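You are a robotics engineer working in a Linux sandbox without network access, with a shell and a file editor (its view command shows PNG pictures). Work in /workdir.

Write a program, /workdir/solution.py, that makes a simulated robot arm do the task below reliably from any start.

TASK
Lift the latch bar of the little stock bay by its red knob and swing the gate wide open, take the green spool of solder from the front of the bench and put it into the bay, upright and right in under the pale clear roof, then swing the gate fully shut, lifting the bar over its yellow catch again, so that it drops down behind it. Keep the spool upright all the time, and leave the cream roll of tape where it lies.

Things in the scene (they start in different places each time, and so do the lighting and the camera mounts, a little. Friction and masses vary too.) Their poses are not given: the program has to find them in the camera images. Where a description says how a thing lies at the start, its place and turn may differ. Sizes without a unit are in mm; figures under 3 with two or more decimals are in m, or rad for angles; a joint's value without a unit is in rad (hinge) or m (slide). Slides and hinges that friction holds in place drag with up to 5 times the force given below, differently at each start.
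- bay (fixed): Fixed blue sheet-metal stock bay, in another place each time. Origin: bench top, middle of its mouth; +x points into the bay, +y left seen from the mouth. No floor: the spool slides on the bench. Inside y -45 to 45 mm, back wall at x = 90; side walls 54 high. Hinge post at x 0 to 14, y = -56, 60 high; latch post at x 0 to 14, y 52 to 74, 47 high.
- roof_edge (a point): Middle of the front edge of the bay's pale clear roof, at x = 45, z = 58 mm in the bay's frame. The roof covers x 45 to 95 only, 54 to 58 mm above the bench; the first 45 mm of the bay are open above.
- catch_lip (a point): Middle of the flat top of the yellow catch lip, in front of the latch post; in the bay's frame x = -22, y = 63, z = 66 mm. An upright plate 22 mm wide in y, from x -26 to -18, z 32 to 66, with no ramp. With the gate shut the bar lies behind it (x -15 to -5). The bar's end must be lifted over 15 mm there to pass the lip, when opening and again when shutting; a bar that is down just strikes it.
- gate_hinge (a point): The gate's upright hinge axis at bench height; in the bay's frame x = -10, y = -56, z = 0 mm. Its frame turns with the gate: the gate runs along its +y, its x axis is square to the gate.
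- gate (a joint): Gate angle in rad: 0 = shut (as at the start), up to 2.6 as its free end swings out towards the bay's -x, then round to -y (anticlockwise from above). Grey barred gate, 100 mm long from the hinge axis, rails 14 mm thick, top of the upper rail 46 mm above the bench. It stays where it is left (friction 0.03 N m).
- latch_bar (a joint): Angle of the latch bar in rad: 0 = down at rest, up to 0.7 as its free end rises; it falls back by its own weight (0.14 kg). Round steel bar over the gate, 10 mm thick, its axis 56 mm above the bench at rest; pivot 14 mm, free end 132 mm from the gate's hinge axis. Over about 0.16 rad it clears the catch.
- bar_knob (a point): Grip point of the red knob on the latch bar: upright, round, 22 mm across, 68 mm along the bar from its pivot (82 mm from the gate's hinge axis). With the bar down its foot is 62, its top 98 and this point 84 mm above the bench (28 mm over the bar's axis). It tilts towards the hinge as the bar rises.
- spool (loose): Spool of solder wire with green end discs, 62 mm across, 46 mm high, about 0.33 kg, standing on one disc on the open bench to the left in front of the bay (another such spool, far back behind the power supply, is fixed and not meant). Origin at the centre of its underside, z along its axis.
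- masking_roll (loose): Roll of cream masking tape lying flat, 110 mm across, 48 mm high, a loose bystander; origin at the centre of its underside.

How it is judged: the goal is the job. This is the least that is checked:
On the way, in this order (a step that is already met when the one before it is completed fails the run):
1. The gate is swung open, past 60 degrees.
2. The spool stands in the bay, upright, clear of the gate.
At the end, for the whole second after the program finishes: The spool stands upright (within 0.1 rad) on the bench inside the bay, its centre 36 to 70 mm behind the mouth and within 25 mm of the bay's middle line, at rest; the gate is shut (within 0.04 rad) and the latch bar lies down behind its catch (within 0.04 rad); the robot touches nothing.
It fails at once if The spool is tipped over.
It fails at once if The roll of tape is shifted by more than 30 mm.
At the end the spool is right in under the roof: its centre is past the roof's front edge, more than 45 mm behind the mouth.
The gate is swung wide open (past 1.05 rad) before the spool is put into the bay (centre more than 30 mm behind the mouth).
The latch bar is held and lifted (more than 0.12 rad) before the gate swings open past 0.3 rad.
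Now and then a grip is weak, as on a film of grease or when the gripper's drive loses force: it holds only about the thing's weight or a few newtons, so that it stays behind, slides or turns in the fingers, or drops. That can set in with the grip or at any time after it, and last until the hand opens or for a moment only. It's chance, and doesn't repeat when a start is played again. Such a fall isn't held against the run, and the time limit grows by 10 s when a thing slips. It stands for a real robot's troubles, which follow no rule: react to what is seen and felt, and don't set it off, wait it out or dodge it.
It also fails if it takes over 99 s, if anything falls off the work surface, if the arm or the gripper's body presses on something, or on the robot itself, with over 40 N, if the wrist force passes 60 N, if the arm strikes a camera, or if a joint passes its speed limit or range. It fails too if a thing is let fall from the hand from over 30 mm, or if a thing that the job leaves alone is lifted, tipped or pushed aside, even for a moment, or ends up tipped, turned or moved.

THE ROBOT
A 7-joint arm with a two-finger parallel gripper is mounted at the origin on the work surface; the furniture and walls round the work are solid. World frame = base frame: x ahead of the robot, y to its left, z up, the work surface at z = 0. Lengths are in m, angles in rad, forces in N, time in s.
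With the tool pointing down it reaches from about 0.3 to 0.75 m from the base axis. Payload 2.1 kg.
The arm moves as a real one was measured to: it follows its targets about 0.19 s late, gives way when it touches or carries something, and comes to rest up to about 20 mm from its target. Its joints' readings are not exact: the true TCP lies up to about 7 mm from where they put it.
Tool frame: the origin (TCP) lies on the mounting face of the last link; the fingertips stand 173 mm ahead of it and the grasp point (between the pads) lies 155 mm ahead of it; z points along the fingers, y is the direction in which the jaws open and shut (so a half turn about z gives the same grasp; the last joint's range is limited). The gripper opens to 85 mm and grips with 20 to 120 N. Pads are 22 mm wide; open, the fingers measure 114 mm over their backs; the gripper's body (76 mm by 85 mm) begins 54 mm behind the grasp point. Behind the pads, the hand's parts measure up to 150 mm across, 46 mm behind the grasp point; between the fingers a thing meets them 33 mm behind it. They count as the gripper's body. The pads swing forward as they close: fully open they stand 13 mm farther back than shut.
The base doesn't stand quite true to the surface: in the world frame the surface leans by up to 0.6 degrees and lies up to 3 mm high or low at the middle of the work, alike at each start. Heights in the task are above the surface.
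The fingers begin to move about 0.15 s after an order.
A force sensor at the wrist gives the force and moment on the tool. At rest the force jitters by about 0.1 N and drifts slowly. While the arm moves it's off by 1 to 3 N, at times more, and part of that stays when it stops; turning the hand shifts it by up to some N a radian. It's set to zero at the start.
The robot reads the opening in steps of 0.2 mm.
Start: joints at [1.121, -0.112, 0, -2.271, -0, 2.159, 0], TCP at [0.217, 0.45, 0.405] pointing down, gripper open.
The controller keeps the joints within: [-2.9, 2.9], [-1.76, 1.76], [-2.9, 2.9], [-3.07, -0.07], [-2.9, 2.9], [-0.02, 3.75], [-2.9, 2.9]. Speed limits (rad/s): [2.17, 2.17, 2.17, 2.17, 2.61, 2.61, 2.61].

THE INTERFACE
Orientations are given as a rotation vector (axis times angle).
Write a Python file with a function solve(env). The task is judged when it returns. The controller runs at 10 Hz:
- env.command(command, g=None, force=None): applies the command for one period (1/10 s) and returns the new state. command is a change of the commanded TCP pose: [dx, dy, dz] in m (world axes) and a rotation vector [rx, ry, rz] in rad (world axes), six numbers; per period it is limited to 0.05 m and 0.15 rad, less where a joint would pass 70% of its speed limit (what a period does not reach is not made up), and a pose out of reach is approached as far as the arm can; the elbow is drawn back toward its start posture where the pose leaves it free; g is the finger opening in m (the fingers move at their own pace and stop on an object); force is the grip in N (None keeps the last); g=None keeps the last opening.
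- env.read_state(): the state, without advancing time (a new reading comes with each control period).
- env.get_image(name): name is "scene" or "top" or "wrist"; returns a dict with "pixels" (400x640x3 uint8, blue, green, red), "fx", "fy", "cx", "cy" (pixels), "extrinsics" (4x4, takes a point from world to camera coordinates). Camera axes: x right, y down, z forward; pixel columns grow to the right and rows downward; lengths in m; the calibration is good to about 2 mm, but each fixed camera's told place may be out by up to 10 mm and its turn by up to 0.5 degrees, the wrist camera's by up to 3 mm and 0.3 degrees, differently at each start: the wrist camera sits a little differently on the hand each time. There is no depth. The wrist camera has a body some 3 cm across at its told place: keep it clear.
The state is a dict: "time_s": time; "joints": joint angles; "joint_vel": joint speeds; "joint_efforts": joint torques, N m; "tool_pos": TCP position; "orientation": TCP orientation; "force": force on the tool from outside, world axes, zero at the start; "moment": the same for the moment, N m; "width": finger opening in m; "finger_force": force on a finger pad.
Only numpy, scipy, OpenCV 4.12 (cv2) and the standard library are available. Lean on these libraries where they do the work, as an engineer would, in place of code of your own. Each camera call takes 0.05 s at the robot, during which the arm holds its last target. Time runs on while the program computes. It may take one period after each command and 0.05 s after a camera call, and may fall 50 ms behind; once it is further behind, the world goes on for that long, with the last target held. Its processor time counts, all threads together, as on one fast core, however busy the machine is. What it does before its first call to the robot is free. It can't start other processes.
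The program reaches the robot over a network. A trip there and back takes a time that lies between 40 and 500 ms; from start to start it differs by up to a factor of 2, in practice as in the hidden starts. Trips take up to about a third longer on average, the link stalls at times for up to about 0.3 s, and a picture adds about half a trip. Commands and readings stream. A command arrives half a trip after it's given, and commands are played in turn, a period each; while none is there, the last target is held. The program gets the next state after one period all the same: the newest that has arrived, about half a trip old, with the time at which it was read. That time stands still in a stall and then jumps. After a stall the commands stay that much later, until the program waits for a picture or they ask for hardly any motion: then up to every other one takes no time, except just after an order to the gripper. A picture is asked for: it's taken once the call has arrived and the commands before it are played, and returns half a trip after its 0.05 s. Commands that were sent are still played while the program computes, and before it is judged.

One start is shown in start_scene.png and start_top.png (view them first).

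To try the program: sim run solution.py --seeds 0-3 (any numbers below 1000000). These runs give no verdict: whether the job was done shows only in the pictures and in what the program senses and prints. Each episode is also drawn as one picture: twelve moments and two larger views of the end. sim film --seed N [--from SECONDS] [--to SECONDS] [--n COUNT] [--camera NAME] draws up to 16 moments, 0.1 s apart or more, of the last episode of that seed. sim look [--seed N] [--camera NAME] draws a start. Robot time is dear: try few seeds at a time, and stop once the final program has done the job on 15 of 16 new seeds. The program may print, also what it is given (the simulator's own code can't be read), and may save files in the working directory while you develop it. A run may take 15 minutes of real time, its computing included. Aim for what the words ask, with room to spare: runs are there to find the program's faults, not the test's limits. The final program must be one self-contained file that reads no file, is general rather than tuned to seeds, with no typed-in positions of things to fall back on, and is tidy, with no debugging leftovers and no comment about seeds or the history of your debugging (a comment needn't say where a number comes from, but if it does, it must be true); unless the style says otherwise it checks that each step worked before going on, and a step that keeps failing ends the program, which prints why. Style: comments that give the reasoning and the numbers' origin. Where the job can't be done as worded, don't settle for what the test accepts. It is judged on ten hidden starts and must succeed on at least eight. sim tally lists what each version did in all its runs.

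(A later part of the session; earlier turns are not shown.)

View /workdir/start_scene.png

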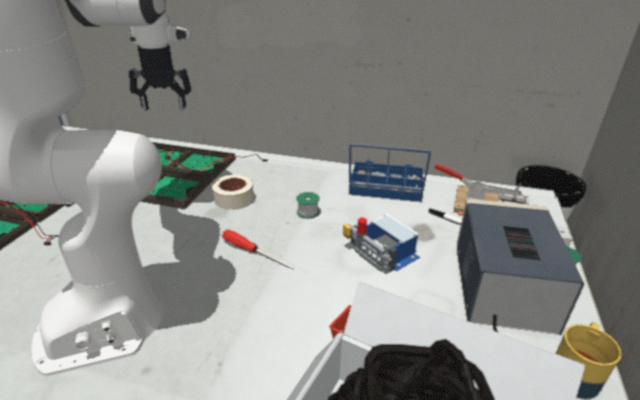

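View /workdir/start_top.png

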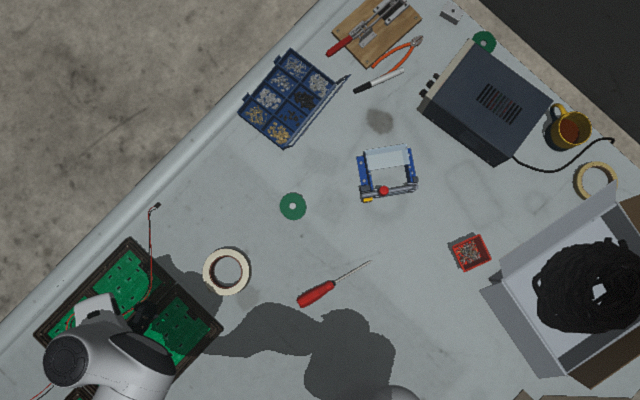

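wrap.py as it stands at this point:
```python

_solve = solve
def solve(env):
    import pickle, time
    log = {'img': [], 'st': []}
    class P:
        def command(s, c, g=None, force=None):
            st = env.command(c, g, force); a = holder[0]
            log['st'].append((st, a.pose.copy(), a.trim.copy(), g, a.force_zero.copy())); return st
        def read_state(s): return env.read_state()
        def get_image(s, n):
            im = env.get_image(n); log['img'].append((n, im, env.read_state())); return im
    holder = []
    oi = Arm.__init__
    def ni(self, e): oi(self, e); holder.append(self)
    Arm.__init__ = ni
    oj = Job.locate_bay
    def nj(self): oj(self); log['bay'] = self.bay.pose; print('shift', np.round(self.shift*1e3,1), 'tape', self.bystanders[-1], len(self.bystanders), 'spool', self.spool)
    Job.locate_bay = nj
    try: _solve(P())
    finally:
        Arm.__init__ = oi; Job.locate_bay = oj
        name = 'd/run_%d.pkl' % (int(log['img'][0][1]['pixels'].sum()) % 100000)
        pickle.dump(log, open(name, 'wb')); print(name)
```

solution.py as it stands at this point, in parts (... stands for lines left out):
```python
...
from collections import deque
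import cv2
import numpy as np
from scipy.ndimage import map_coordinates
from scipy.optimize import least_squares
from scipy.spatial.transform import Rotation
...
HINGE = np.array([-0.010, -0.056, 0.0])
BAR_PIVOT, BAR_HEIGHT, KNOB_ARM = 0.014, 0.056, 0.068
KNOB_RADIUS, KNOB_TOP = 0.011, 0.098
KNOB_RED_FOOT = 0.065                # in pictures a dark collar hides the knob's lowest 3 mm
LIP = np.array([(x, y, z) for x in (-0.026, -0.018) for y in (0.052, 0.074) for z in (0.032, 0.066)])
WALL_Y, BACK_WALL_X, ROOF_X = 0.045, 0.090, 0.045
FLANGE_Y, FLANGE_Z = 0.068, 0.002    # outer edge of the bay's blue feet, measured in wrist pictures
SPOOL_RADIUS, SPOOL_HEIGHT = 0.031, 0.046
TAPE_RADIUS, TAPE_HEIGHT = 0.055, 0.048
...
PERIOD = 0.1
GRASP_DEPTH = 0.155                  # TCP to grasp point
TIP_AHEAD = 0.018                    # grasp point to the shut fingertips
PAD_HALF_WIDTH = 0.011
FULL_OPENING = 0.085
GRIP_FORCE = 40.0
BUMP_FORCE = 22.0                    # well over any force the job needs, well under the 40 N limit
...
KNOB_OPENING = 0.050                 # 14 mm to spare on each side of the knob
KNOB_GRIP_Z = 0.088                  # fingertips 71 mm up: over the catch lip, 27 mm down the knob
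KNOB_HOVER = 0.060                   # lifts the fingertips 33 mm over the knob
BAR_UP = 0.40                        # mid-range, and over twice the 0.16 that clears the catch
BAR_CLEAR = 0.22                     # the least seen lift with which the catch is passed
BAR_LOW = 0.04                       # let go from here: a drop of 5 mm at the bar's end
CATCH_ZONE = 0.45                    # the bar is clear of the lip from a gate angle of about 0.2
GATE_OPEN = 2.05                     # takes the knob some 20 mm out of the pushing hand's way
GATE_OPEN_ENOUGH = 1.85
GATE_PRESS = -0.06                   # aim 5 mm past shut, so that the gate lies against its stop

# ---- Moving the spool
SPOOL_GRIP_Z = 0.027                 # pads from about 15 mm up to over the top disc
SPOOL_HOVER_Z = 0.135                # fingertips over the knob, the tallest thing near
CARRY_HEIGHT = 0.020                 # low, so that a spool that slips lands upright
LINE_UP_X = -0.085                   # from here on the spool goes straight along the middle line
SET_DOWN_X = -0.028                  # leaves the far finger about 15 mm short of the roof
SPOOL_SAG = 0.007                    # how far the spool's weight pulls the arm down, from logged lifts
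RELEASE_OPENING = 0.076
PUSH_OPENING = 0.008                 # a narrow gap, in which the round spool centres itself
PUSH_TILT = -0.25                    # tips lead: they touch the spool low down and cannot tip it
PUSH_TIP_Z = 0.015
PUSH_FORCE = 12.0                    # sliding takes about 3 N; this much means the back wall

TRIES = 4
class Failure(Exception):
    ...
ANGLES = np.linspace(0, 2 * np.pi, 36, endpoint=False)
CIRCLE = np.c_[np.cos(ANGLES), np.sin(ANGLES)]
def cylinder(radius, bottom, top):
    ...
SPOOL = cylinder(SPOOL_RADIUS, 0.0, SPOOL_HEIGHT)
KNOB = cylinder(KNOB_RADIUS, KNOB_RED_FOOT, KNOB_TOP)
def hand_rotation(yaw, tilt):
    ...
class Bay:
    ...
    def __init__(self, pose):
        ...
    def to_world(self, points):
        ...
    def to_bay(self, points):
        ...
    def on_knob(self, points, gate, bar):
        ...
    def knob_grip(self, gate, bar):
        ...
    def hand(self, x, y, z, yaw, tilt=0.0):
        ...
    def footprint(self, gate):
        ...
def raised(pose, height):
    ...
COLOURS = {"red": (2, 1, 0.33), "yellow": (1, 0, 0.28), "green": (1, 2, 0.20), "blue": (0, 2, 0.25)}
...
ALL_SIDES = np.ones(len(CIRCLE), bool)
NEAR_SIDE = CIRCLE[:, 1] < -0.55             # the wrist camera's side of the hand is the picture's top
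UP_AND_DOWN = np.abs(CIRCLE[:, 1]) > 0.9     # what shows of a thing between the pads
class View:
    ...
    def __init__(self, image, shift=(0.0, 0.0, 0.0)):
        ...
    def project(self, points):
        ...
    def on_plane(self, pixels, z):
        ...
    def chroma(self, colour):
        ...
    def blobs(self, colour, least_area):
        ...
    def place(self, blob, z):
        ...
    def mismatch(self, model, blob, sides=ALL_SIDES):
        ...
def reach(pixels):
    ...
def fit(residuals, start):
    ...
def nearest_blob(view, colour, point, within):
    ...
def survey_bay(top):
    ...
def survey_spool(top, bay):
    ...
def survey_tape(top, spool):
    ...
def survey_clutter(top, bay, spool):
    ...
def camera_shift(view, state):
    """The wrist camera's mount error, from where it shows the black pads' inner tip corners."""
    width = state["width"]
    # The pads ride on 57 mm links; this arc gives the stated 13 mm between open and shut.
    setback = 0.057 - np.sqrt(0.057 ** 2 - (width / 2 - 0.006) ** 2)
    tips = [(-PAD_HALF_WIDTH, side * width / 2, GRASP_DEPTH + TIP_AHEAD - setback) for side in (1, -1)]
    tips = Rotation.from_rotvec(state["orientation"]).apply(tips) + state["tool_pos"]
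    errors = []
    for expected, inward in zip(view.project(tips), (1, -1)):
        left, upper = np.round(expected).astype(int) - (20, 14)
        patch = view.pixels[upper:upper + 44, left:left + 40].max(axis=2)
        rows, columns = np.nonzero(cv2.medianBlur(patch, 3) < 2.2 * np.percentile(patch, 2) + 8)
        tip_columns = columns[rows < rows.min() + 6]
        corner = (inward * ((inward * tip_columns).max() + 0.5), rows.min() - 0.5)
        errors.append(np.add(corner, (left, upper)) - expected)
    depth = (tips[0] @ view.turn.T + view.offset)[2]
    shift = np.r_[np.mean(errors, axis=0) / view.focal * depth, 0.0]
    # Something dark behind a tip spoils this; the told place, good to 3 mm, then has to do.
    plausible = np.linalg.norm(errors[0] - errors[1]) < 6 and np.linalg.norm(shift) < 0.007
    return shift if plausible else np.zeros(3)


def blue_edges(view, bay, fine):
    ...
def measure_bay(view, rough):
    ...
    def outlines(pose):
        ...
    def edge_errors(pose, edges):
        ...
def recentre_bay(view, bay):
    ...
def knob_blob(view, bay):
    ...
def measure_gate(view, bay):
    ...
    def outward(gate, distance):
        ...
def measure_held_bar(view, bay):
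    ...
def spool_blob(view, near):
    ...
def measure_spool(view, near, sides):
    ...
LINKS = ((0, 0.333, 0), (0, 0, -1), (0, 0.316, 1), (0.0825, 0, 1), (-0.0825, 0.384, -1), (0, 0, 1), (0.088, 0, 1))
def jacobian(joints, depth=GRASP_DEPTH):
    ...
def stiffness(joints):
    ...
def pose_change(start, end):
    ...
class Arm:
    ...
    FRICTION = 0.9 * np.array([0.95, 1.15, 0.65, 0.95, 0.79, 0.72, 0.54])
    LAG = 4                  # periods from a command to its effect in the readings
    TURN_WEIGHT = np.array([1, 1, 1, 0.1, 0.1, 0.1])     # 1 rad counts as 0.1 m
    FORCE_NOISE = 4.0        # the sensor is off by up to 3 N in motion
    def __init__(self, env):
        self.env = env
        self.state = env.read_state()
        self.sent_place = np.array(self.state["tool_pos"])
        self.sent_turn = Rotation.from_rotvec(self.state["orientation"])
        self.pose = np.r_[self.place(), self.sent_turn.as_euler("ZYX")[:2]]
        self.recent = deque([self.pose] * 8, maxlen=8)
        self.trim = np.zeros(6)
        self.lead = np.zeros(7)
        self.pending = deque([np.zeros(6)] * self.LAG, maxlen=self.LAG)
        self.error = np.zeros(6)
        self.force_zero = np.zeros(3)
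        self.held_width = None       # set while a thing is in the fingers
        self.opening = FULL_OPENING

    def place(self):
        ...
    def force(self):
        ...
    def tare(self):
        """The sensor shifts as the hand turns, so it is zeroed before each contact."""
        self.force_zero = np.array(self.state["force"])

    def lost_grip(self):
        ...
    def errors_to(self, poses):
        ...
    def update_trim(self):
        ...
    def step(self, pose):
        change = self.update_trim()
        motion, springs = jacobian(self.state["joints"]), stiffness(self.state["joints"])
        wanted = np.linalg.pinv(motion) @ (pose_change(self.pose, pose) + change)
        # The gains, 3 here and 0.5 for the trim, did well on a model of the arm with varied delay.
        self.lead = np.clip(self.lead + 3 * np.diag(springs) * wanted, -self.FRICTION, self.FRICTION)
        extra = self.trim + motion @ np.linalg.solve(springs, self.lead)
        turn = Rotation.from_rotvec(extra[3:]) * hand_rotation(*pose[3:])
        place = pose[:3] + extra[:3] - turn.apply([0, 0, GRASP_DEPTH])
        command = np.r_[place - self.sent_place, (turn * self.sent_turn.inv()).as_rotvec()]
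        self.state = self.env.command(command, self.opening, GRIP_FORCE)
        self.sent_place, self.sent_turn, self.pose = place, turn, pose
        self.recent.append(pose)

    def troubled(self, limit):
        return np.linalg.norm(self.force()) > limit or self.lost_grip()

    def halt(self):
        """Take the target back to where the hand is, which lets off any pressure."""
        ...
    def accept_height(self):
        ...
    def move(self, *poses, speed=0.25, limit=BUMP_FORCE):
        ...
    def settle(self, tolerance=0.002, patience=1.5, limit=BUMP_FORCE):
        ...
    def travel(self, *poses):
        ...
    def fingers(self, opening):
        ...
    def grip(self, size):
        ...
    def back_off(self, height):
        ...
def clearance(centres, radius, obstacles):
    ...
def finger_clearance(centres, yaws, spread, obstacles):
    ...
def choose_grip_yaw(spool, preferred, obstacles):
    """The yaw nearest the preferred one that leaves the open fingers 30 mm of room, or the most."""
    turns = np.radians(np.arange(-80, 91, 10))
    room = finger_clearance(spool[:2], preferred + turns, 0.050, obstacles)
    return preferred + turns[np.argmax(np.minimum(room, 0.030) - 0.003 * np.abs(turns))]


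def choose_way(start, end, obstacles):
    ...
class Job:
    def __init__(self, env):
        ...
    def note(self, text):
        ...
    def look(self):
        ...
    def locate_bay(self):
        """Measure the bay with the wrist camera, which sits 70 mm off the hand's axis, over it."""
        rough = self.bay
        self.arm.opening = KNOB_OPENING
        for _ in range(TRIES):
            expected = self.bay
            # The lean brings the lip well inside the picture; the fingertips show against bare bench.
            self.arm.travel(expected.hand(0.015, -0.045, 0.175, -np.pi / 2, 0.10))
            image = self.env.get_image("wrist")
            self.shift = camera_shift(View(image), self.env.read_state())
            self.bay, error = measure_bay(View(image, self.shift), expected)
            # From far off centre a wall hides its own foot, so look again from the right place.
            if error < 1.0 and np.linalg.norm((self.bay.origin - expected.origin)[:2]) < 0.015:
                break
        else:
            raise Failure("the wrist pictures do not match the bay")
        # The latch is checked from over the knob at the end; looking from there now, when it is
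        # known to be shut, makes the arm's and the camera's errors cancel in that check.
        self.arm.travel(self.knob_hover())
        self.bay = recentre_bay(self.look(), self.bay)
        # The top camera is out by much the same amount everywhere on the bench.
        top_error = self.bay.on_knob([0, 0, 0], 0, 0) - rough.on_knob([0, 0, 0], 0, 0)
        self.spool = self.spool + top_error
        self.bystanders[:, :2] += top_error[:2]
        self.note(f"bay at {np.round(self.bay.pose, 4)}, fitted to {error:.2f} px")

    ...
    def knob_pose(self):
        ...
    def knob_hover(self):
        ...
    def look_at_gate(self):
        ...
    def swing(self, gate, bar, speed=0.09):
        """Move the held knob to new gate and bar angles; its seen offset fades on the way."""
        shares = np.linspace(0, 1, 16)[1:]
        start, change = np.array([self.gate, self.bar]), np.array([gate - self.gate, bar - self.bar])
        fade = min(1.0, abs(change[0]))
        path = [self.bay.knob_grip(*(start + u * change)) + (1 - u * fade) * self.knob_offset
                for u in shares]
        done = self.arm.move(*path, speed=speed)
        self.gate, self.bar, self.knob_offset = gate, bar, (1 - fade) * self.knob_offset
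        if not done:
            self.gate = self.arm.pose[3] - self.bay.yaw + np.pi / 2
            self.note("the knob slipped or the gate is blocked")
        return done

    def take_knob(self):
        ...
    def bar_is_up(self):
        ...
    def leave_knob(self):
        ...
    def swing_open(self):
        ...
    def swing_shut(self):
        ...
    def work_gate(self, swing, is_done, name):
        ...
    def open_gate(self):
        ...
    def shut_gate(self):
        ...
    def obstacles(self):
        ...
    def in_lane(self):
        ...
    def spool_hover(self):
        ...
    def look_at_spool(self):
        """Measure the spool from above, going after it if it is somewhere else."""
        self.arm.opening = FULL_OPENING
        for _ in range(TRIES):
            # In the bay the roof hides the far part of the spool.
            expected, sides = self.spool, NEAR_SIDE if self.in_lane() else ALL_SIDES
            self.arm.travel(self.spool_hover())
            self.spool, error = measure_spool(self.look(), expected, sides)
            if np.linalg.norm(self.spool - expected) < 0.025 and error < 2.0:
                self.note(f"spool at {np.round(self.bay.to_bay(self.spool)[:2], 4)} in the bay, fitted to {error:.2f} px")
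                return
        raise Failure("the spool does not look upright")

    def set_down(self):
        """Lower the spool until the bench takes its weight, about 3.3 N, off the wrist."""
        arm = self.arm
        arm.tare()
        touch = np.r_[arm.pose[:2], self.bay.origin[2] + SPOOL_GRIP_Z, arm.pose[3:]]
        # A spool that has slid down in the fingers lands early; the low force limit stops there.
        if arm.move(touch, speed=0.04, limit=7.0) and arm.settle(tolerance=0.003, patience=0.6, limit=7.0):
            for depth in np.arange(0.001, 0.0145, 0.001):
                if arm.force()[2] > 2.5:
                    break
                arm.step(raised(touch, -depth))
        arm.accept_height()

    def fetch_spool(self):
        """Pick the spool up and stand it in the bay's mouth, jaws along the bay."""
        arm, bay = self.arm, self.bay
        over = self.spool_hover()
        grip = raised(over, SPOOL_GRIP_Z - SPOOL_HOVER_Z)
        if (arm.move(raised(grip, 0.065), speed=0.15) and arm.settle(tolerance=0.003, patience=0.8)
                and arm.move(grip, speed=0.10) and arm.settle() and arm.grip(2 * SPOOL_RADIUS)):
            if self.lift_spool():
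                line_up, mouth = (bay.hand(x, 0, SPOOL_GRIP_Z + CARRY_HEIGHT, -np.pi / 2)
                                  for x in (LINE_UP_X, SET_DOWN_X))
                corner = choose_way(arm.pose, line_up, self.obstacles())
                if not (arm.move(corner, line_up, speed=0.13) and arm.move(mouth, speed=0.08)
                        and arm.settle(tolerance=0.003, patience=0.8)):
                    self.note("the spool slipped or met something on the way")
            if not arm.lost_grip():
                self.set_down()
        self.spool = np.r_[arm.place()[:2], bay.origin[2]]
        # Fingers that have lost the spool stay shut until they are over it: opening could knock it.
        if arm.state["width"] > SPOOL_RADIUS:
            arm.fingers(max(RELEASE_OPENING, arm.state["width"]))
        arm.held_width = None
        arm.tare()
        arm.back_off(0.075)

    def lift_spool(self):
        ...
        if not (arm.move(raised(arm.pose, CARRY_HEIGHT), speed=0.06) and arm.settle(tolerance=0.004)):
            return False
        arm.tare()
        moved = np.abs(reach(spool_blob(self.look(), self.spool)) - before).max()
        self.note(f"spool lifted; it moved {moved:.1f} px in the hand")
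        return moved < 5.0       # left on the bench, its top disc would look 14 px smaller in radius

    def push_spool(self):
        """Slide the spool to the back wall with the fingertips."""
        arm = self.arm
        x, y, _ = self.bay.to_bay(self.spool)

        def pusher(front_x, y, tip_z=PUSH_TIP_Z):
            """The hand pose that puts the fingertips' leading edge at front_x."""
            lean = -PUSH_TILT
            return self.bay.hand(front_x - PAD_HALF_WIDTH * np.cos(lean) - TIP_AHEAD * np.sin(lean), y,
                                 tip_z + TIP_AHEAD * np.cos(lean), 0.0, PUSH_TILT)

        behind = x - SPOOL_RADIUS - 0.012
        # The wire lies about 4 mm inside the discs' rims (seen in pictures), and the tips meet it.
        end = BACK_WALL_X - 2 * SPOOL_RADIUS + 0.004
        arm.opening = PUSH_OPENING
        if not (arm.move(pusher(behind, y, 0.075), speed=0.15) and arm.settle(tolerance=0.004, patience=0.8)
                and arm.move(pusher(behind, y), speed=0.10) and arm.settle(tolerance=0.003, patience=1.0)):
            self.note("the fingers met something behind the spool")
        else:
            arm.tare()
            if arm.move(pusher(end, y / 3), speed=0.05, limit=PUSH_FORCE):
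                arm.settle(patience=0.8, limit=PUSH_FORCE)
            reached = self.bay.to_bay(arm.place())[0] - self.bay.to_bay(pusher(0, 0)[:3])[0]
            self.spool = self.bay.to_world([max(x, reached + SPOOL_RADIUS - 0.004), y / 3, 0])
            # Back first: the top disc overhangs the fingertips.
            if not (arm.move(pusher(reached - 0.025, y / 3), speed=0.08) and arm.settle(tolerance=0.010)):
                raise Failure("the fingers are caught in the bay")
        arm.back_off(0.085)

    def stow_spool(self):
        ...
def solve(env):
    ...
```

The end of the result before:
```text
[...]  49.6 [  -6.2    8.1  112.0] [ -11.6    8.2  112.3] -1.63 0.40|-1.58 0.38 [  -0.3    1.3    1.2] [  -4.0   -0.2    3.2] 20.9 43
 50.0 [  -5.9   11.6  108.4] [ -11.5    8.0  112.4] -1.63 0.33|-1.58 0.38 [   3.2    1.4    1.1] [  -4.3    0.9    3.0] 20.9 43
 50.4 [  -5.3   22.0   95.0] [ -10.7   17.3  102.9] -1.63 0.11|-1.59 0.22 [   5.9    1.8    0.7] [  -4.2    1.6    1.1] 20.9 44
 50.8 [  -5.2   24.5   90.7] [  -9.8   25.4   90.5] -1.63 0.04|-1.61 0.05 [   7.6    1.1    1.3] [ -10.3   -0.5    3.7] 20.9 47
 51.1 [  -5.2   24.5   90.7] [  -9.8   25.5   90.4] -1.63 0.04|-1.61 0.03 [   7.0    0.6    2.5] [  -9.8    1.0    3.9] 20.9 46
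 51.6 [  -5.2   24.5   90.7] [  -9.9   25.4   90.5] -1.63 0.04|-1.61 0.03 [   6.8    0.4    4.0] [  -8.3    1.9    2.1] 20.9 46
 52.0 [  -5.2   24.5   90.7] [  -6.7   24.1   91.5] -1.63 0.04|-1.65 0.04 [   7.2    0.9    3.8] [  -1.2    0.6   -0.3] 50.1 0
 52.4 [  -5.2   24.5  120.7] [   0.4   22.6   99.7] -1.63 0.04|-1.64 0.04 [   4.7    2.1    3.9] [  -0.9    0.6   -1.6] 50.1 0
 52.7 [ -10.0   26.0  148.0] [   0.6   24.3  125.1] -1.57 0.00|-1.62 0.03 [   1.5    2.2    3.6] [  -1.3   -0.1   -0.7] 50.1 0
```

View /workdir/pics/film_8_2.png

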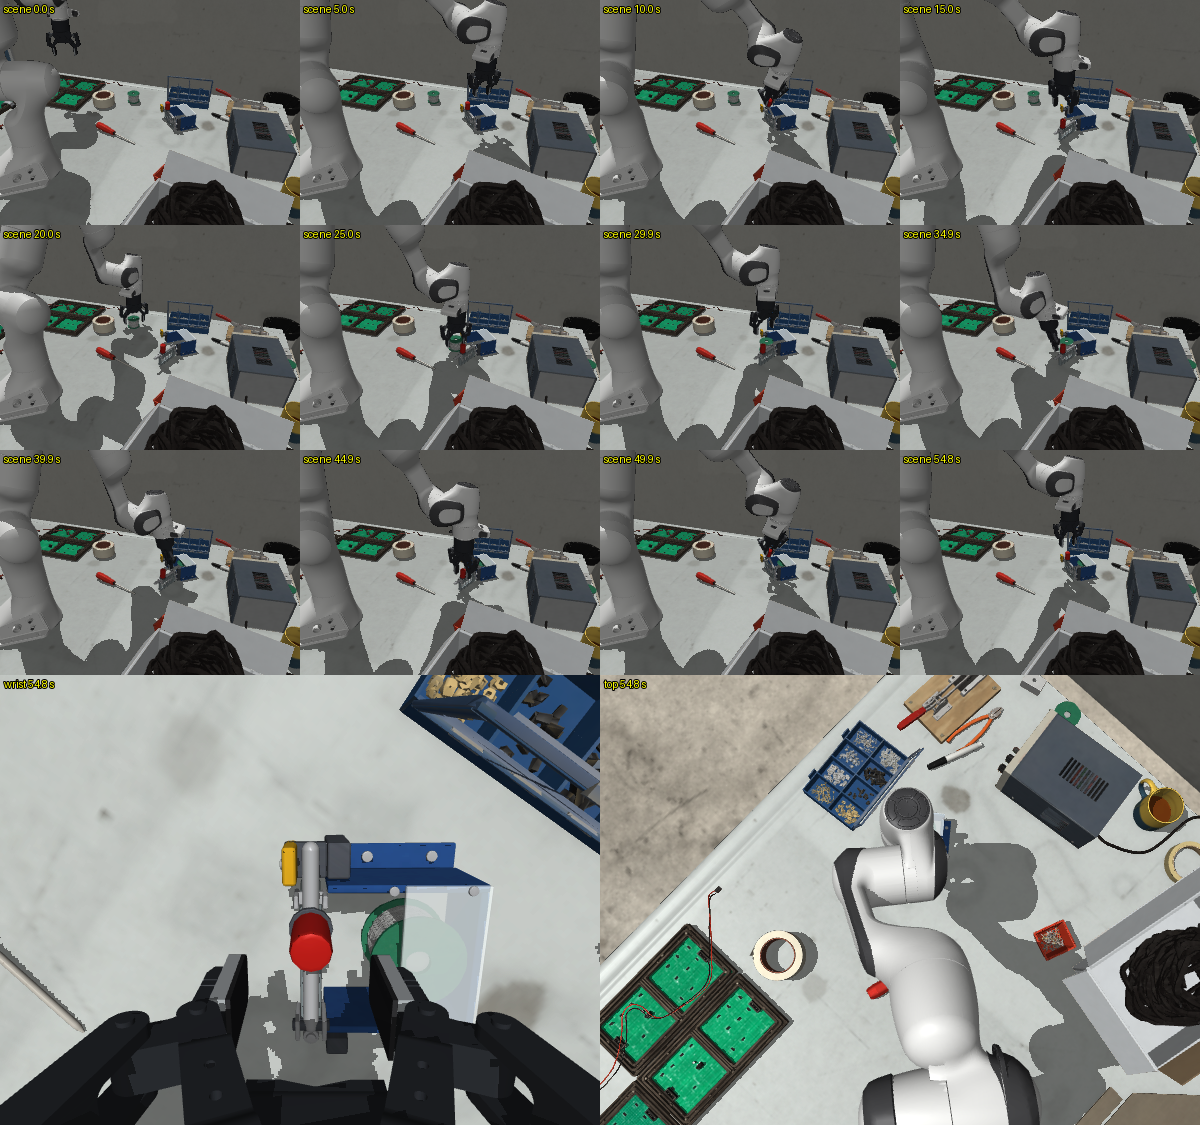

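```bash
cd /workdir; python3 - <<'E'
s=open('solution.py').read()
def rep(a,b):
    global s
    assert s.count(a)==1,(s.count(a),a); s=s.replace(a,b)
rep('''    tips = [(-PAD_HALF_WIDTH, side * width / 2, GRASP_DEPTH + TIP_AHEAD - setback) for side in (1, -1)]
''','''    corner_x = 0.002 - PAD_HALF_WIDTH        # the corners are rounded, by about 2 mm in pictures
    tips = [(corner_x, side * width / 2, GRASP_DEPTH + TIP_AHEAD - setback) for side in (1, -1)]
''')
rep('''    turns = np.radians(np.arange(-80, 91, 10))
''','''    turns = np.radians(np.arange(-80, 171, 10))
    # The last joint stands at the spool's bearing less the yaw, and ends at 2.9.
    turns = turns[np.abs(np.arctan2(spool[1], spool[0]) - preferred - turns) < 2.65]
''')
rep('''        self.opening = FULL_OPENING

    def place''','''        self.carrying = False        # set while the spool's weight should hang on the wrist
        self.light_periods = 0
        self.opening = FULL_OPENING

    def place''')
rep('''        self.recent.append(pose)

    def troubled(self, limit):
        return np.linalg.norm(self.force()) > limit or self.lost_grip()
''','''        self.recent.append(pose)
        self.light_periods = self.light_periods + 1 if self.force()[2] > WEIGHT_GONE else 0

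    def troubled(self, limit):
        dropped = self.carrying and self.light_periods >= 3      # a single reading may be noise
        return np.linalg.norm(self.force()) > limit or self.lost_grip() or dropped
''')
rep('''        self.force_zero = np.array(self.state["force"])
''','''        self.force_zero = np.array(self.state["force"])
        self.light_periods = 0
''')
rep("RELEASE_OPENING = 0.076\n","WEIGHT_GONE = 2.4                    # three quarters of the spool's weight, taken off the wrist\nRELEASE_OPENING = 0.076              # 7 mm of play on each side of the spool\n")
rep("if arm.force()[2] > 2.5:","if arm.force()[2] > WEIGHT_GONE:")
rep("takes its weight, about 3.3 N, off the wrist","takes its weight off the wrist")
rep("done = self.arm.move(*path, speed=speed)","done = self.arm.move(*path, speed=speed, limit=GATE_FORCE)")
rep("\n# ---- Moving the spool","GATE_FORCE = 18.0                    # swinging takes under 10 N; more means the bar is on the catch\n\n# ---- Moving the spool")
a=s.index("    def fetch_spool(self):");b=s.index("    def push_spool(self):")
s=s[:a]+'''    def spool_in_hand(self):
        """The held spool's outline, which stays put in the wrist picture unless it slips."""
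        return reach(spool_blob(self.look(), np.r_[self.arm.place()[:2], self.bay.origin[2]]))

    def still_held(self, outline):
        if self.arm.lost_grip():
            return False
        moved = np.abs(self.spool_in_hand() - outline).max()
        self.note(f"the spool has moved {moved:.1f} px in the hand")
        return moved < 5.0       # left on the bench, its top disc would look 14 px smaller in radius

    def carry_spool(self):
        """Lift the gripped spool and bring it over the bay's mouth; False if it slips or is blocked."""
        arm = self.arm
        outline = self.spool_in_hand()
        arm.trim[2] += SPOOL_SAG
        if not (arm.move(raised(arm.pose, CARRY_HEIGHT), speed=0.06) and arm.settle(tolerance=0.004)
                and self.still_held(outline)):
            return False
        line_up, mouth = (self.bay.hand(x, 0, SPOOL_GRIP_Z + CARRY_HEIGHT, -np.pi / 2)
                          for x in (LINE_UP_X, SET_DOWN_X))
        corner = choose_way(arm.pose, line_up, self.obstacles())
        arm.tare()
        for pose, speed in ((corner, 0.13), (line_up, 0.13), (mouth, 0.08)):
            for _ in range(TRIES):
                arm.carrying = True
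                arrived = arm.move(pose, speed=speed, limit=CARRY_FORCE)
                arm.carrying = False
                if arrived:
                    break
                # The sensor's error in motion can pass for a lost weight: the picture decides.
                if arm.light_periods == 0 and np.linalg.norm(arm.force()) > Arm.FORCE_NOISE:
                    return False
                if not self.still_held(outline):
                    return False
                arm.tare()
            else:
                return False
        return arm.settle(tolerance=0.003, patience=1.0)

    def fetch_spool(self):
        """Pick the spool up and stand it in the bay's mouth, jaws along the bay."""
        arm = self.arm
        grip = raised(self.spool_hover(), SPOOL_GRIP_Z - SPOOL_HOVER_Z)
        # The pause is with the fingertips still 30 mm over the spool, to line up before going round it.
        if (arm.move(raised(grip, 0.060), speed=0.15) and arm.settle(tolerance=0.003, patience=0.8)
                and arm.move(grip, speed=0.10) and arm.settle() and arm.grip(2 * SPOOL_RADIUS)):
            if not self.carry_spool():
                self.note("the spool slipped or met something on the way")
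            if not arm.lost_grip():
                self.set_down()
        else:
            self.note("the fingers did not get hold of the spool")
        self.spool = np.r_[arm.place()[:2], self.bay.origin[2]]
        # Fingers that have lost the spool stay shut until they are over it: opening could knock it.
        if arm.state["width"] > SPOOL_RADIUS:
            arm.fingers(max(RELEASE_OPENING, arm.state["width"]))
        arm.held_width = None
        arm.tare()
        arm.back_off(0.075)

'''+s[b:]
rep("RELEASE_OPENING = 0.076 ","CARRY_FORCE = 12.0                   # a spool that hangs free meets no force at all\nRELEASE_OPENING = 0.076 ")
rep('''        self.note(f"bay at {np.round(self.bay.pose, 4)}, fitted to {error:.2f} px")''','''        x, y, z = 1000 * self.bay.origin
        self.note(f"bay at ({x:.0f}, {y:.0f}, {z:.0f}) mm, turned {self.bay.yaw:.3f}")''')
rep('''                self.note(f"spool at {np.round(self.bay.to_bay(self.spool)[:2], 4)} in the bay, fitted to {error:.2f} px")''','''                x, y, _ = 1000 * self.bay.to_bay(self.spool)
                self.note(f"spool at ({x:.0f}, {y:.0f}) mm in the bay's frame")''')
open('solution.py','w').write(s)

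w=open('wrap.py').read()
w=w.replace("            st = env.command(c, g, force); a = holder[0]\n","""            a = holder[0]
            if a.held_width is None: loose[0] = False
            elif FAULTS and not loose[0] and 'bay' in log and FAULTS[0](a, Bay(log['bay']).to_bay(a.place()), a.pose[3] - log['bay'][3] + np.pi / 2, log):
                FAULTS.pop(0); loose[0] = True; print('   INJECT', round(a.state['time_s'], 1))
            if a.held_width and a.held_width > .04: log['had_spool'] = True
            if loose[0]: g = a.held_width + .004
            st = env.command(c, g, force)
""").replace("    holder = []","    holder = []; loose = [False]")
open('wrap.py','w').write("\nFAULTS = []\n"+w)
E
cat > fa.py <<'E'
FAULTS = [lambda a,p,g,l: a.held_width<.03,
          lambda a,p,g,l: a.held_width>.04,
          lambda a,p,g,l: a.held_width<.03 and 'had_spool' in l and g<.42]
E
cat > fb.py <<'E'
FAULTS = [lambda a,p,g,l: a.held_width<.03 and g>.02,
          lambda a,p,g,l: a.held_width>.04 and a.carrying and p[1]<.11,
          lambda a,p,g,l: a.held_width<.03 and 'had_spool' in l and g<1.3]
E
rm d/run_*; cat solution.py wrap.py fa.py > deva.py; cat solution.py wrap.py fb.py > devb.py; sim run deva.py --seeds 7; sim run devb.py --seeds 4
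```

```text
seed 7: ran (82.27 s, 0.07 s of it while the program computed)
  peaks (forces smoothed over 0.04 s; joint_speed as a share of its limit): {'wrist_N': 12.91, 'joint_speed': 0.64}
  printed:
      5.5 s  bay at (495, 9, -1) mm, turned -0.071
    shift [-0.4  2.1  0. ] tape [0.34134221 0.30308144 0.055     ] 74 spool [ 0.45334221  0.30708144 -0.00071306]
       INJECT 8.2
      9.8 s  bar lifted to 0.02
     12.4 s  gate at 0.001, bar at 0.001
     16.3 s  bar lifted to 0.38
     21.4 s  gate at 2.049, bar at 0.000
     24.4 s  spool at (-59, 299) mm in the bay's frame
       INJECT 27.5
     29.4 s  the spool has moved 35.8 px in the hand
     29.4 s  the spool slipped or met something on the way
     34.3 s  spool at (-60, 299) mm in the bay's frame
     39.9 s  the spool has moved 26.9 px in the hand
     39.9 s  the spool slipped or met something on the way
     45.0 s  spool at (-60, 298) mm in the bay's frame
     49.6 s  the spool has moved 0.5 px in the hand
     58.5 s  spool at (-25, 2) mm in the bay's frame
     69.0 s  spool at (60, 7) mm in the bay's frame
     70.8 s  gate at 2.047, bar at 0.000
     75.3 s  bar lifted to 0.36
       INJECT 75.7
     80.6 s  gate at -0.001, bar at 0.003
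     80.6 s  done: the spool is under the roof and the gate is latched
    d/run_44189.pkl
seed 7 drawn, picture: /workdir/pics/film_9_7.png
1 run
seed 4: ran (75.98 s, 0.16 s of it while the program computed)
  peaks (forces smoothed over 0.04 s; joint_speed as a share of its limit): {'wrist_N': 12.97, 'joint_speed': 0.68}
  printed:
      6.7 s  bay at (515, -24, -4) mm, turned -0.123
    shift [ 0.3 -0.9  0. ] tape [0.36613904 0.35706442 0.055     ] 77 spool [ 0.43213904  0.26306442 -0.00367548]
     10.4 s  bar lifted to 0.36
       INJECT 10.8
     15.4 s  gate at 2.023, bar at 0.000
     18.9 s  spool at (-119, 279) mm in the bay's frame
     23.8 s  the spool has moved 0.3 px in the hand
       INJECT 26.0
     26.7 s  the spool has moved 50.7 px in the hand
     26.7 s  the spool slipped or met something on the way
     32.5 s  spool at (-111, 58) mm in the bay's frame
     37.7 s  the spool has moved 0.4 px in the hand
     45.5 s  spool at (-24, -0) mm in the bay's frame
     55.4 s  spool at (63, 1) mm in the bay's frame
     57.2 s  gate at 2.023, bar at 0.000
       INJECT 60.6
     62.1 s  bar lifted to -0.02
     64.8 s  gate at 0.441, bar at 0.000
     68.6 s  bar lifted to 0.35
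     74.2 s  gate at -0.000, bar at 0.006
     74.2 s  done: the spool is under the roof and the gate is latched
    d/run_76108.pkl
seed 4 drawn, picture: /workdir/pics/film_10_4.png
1 run
```

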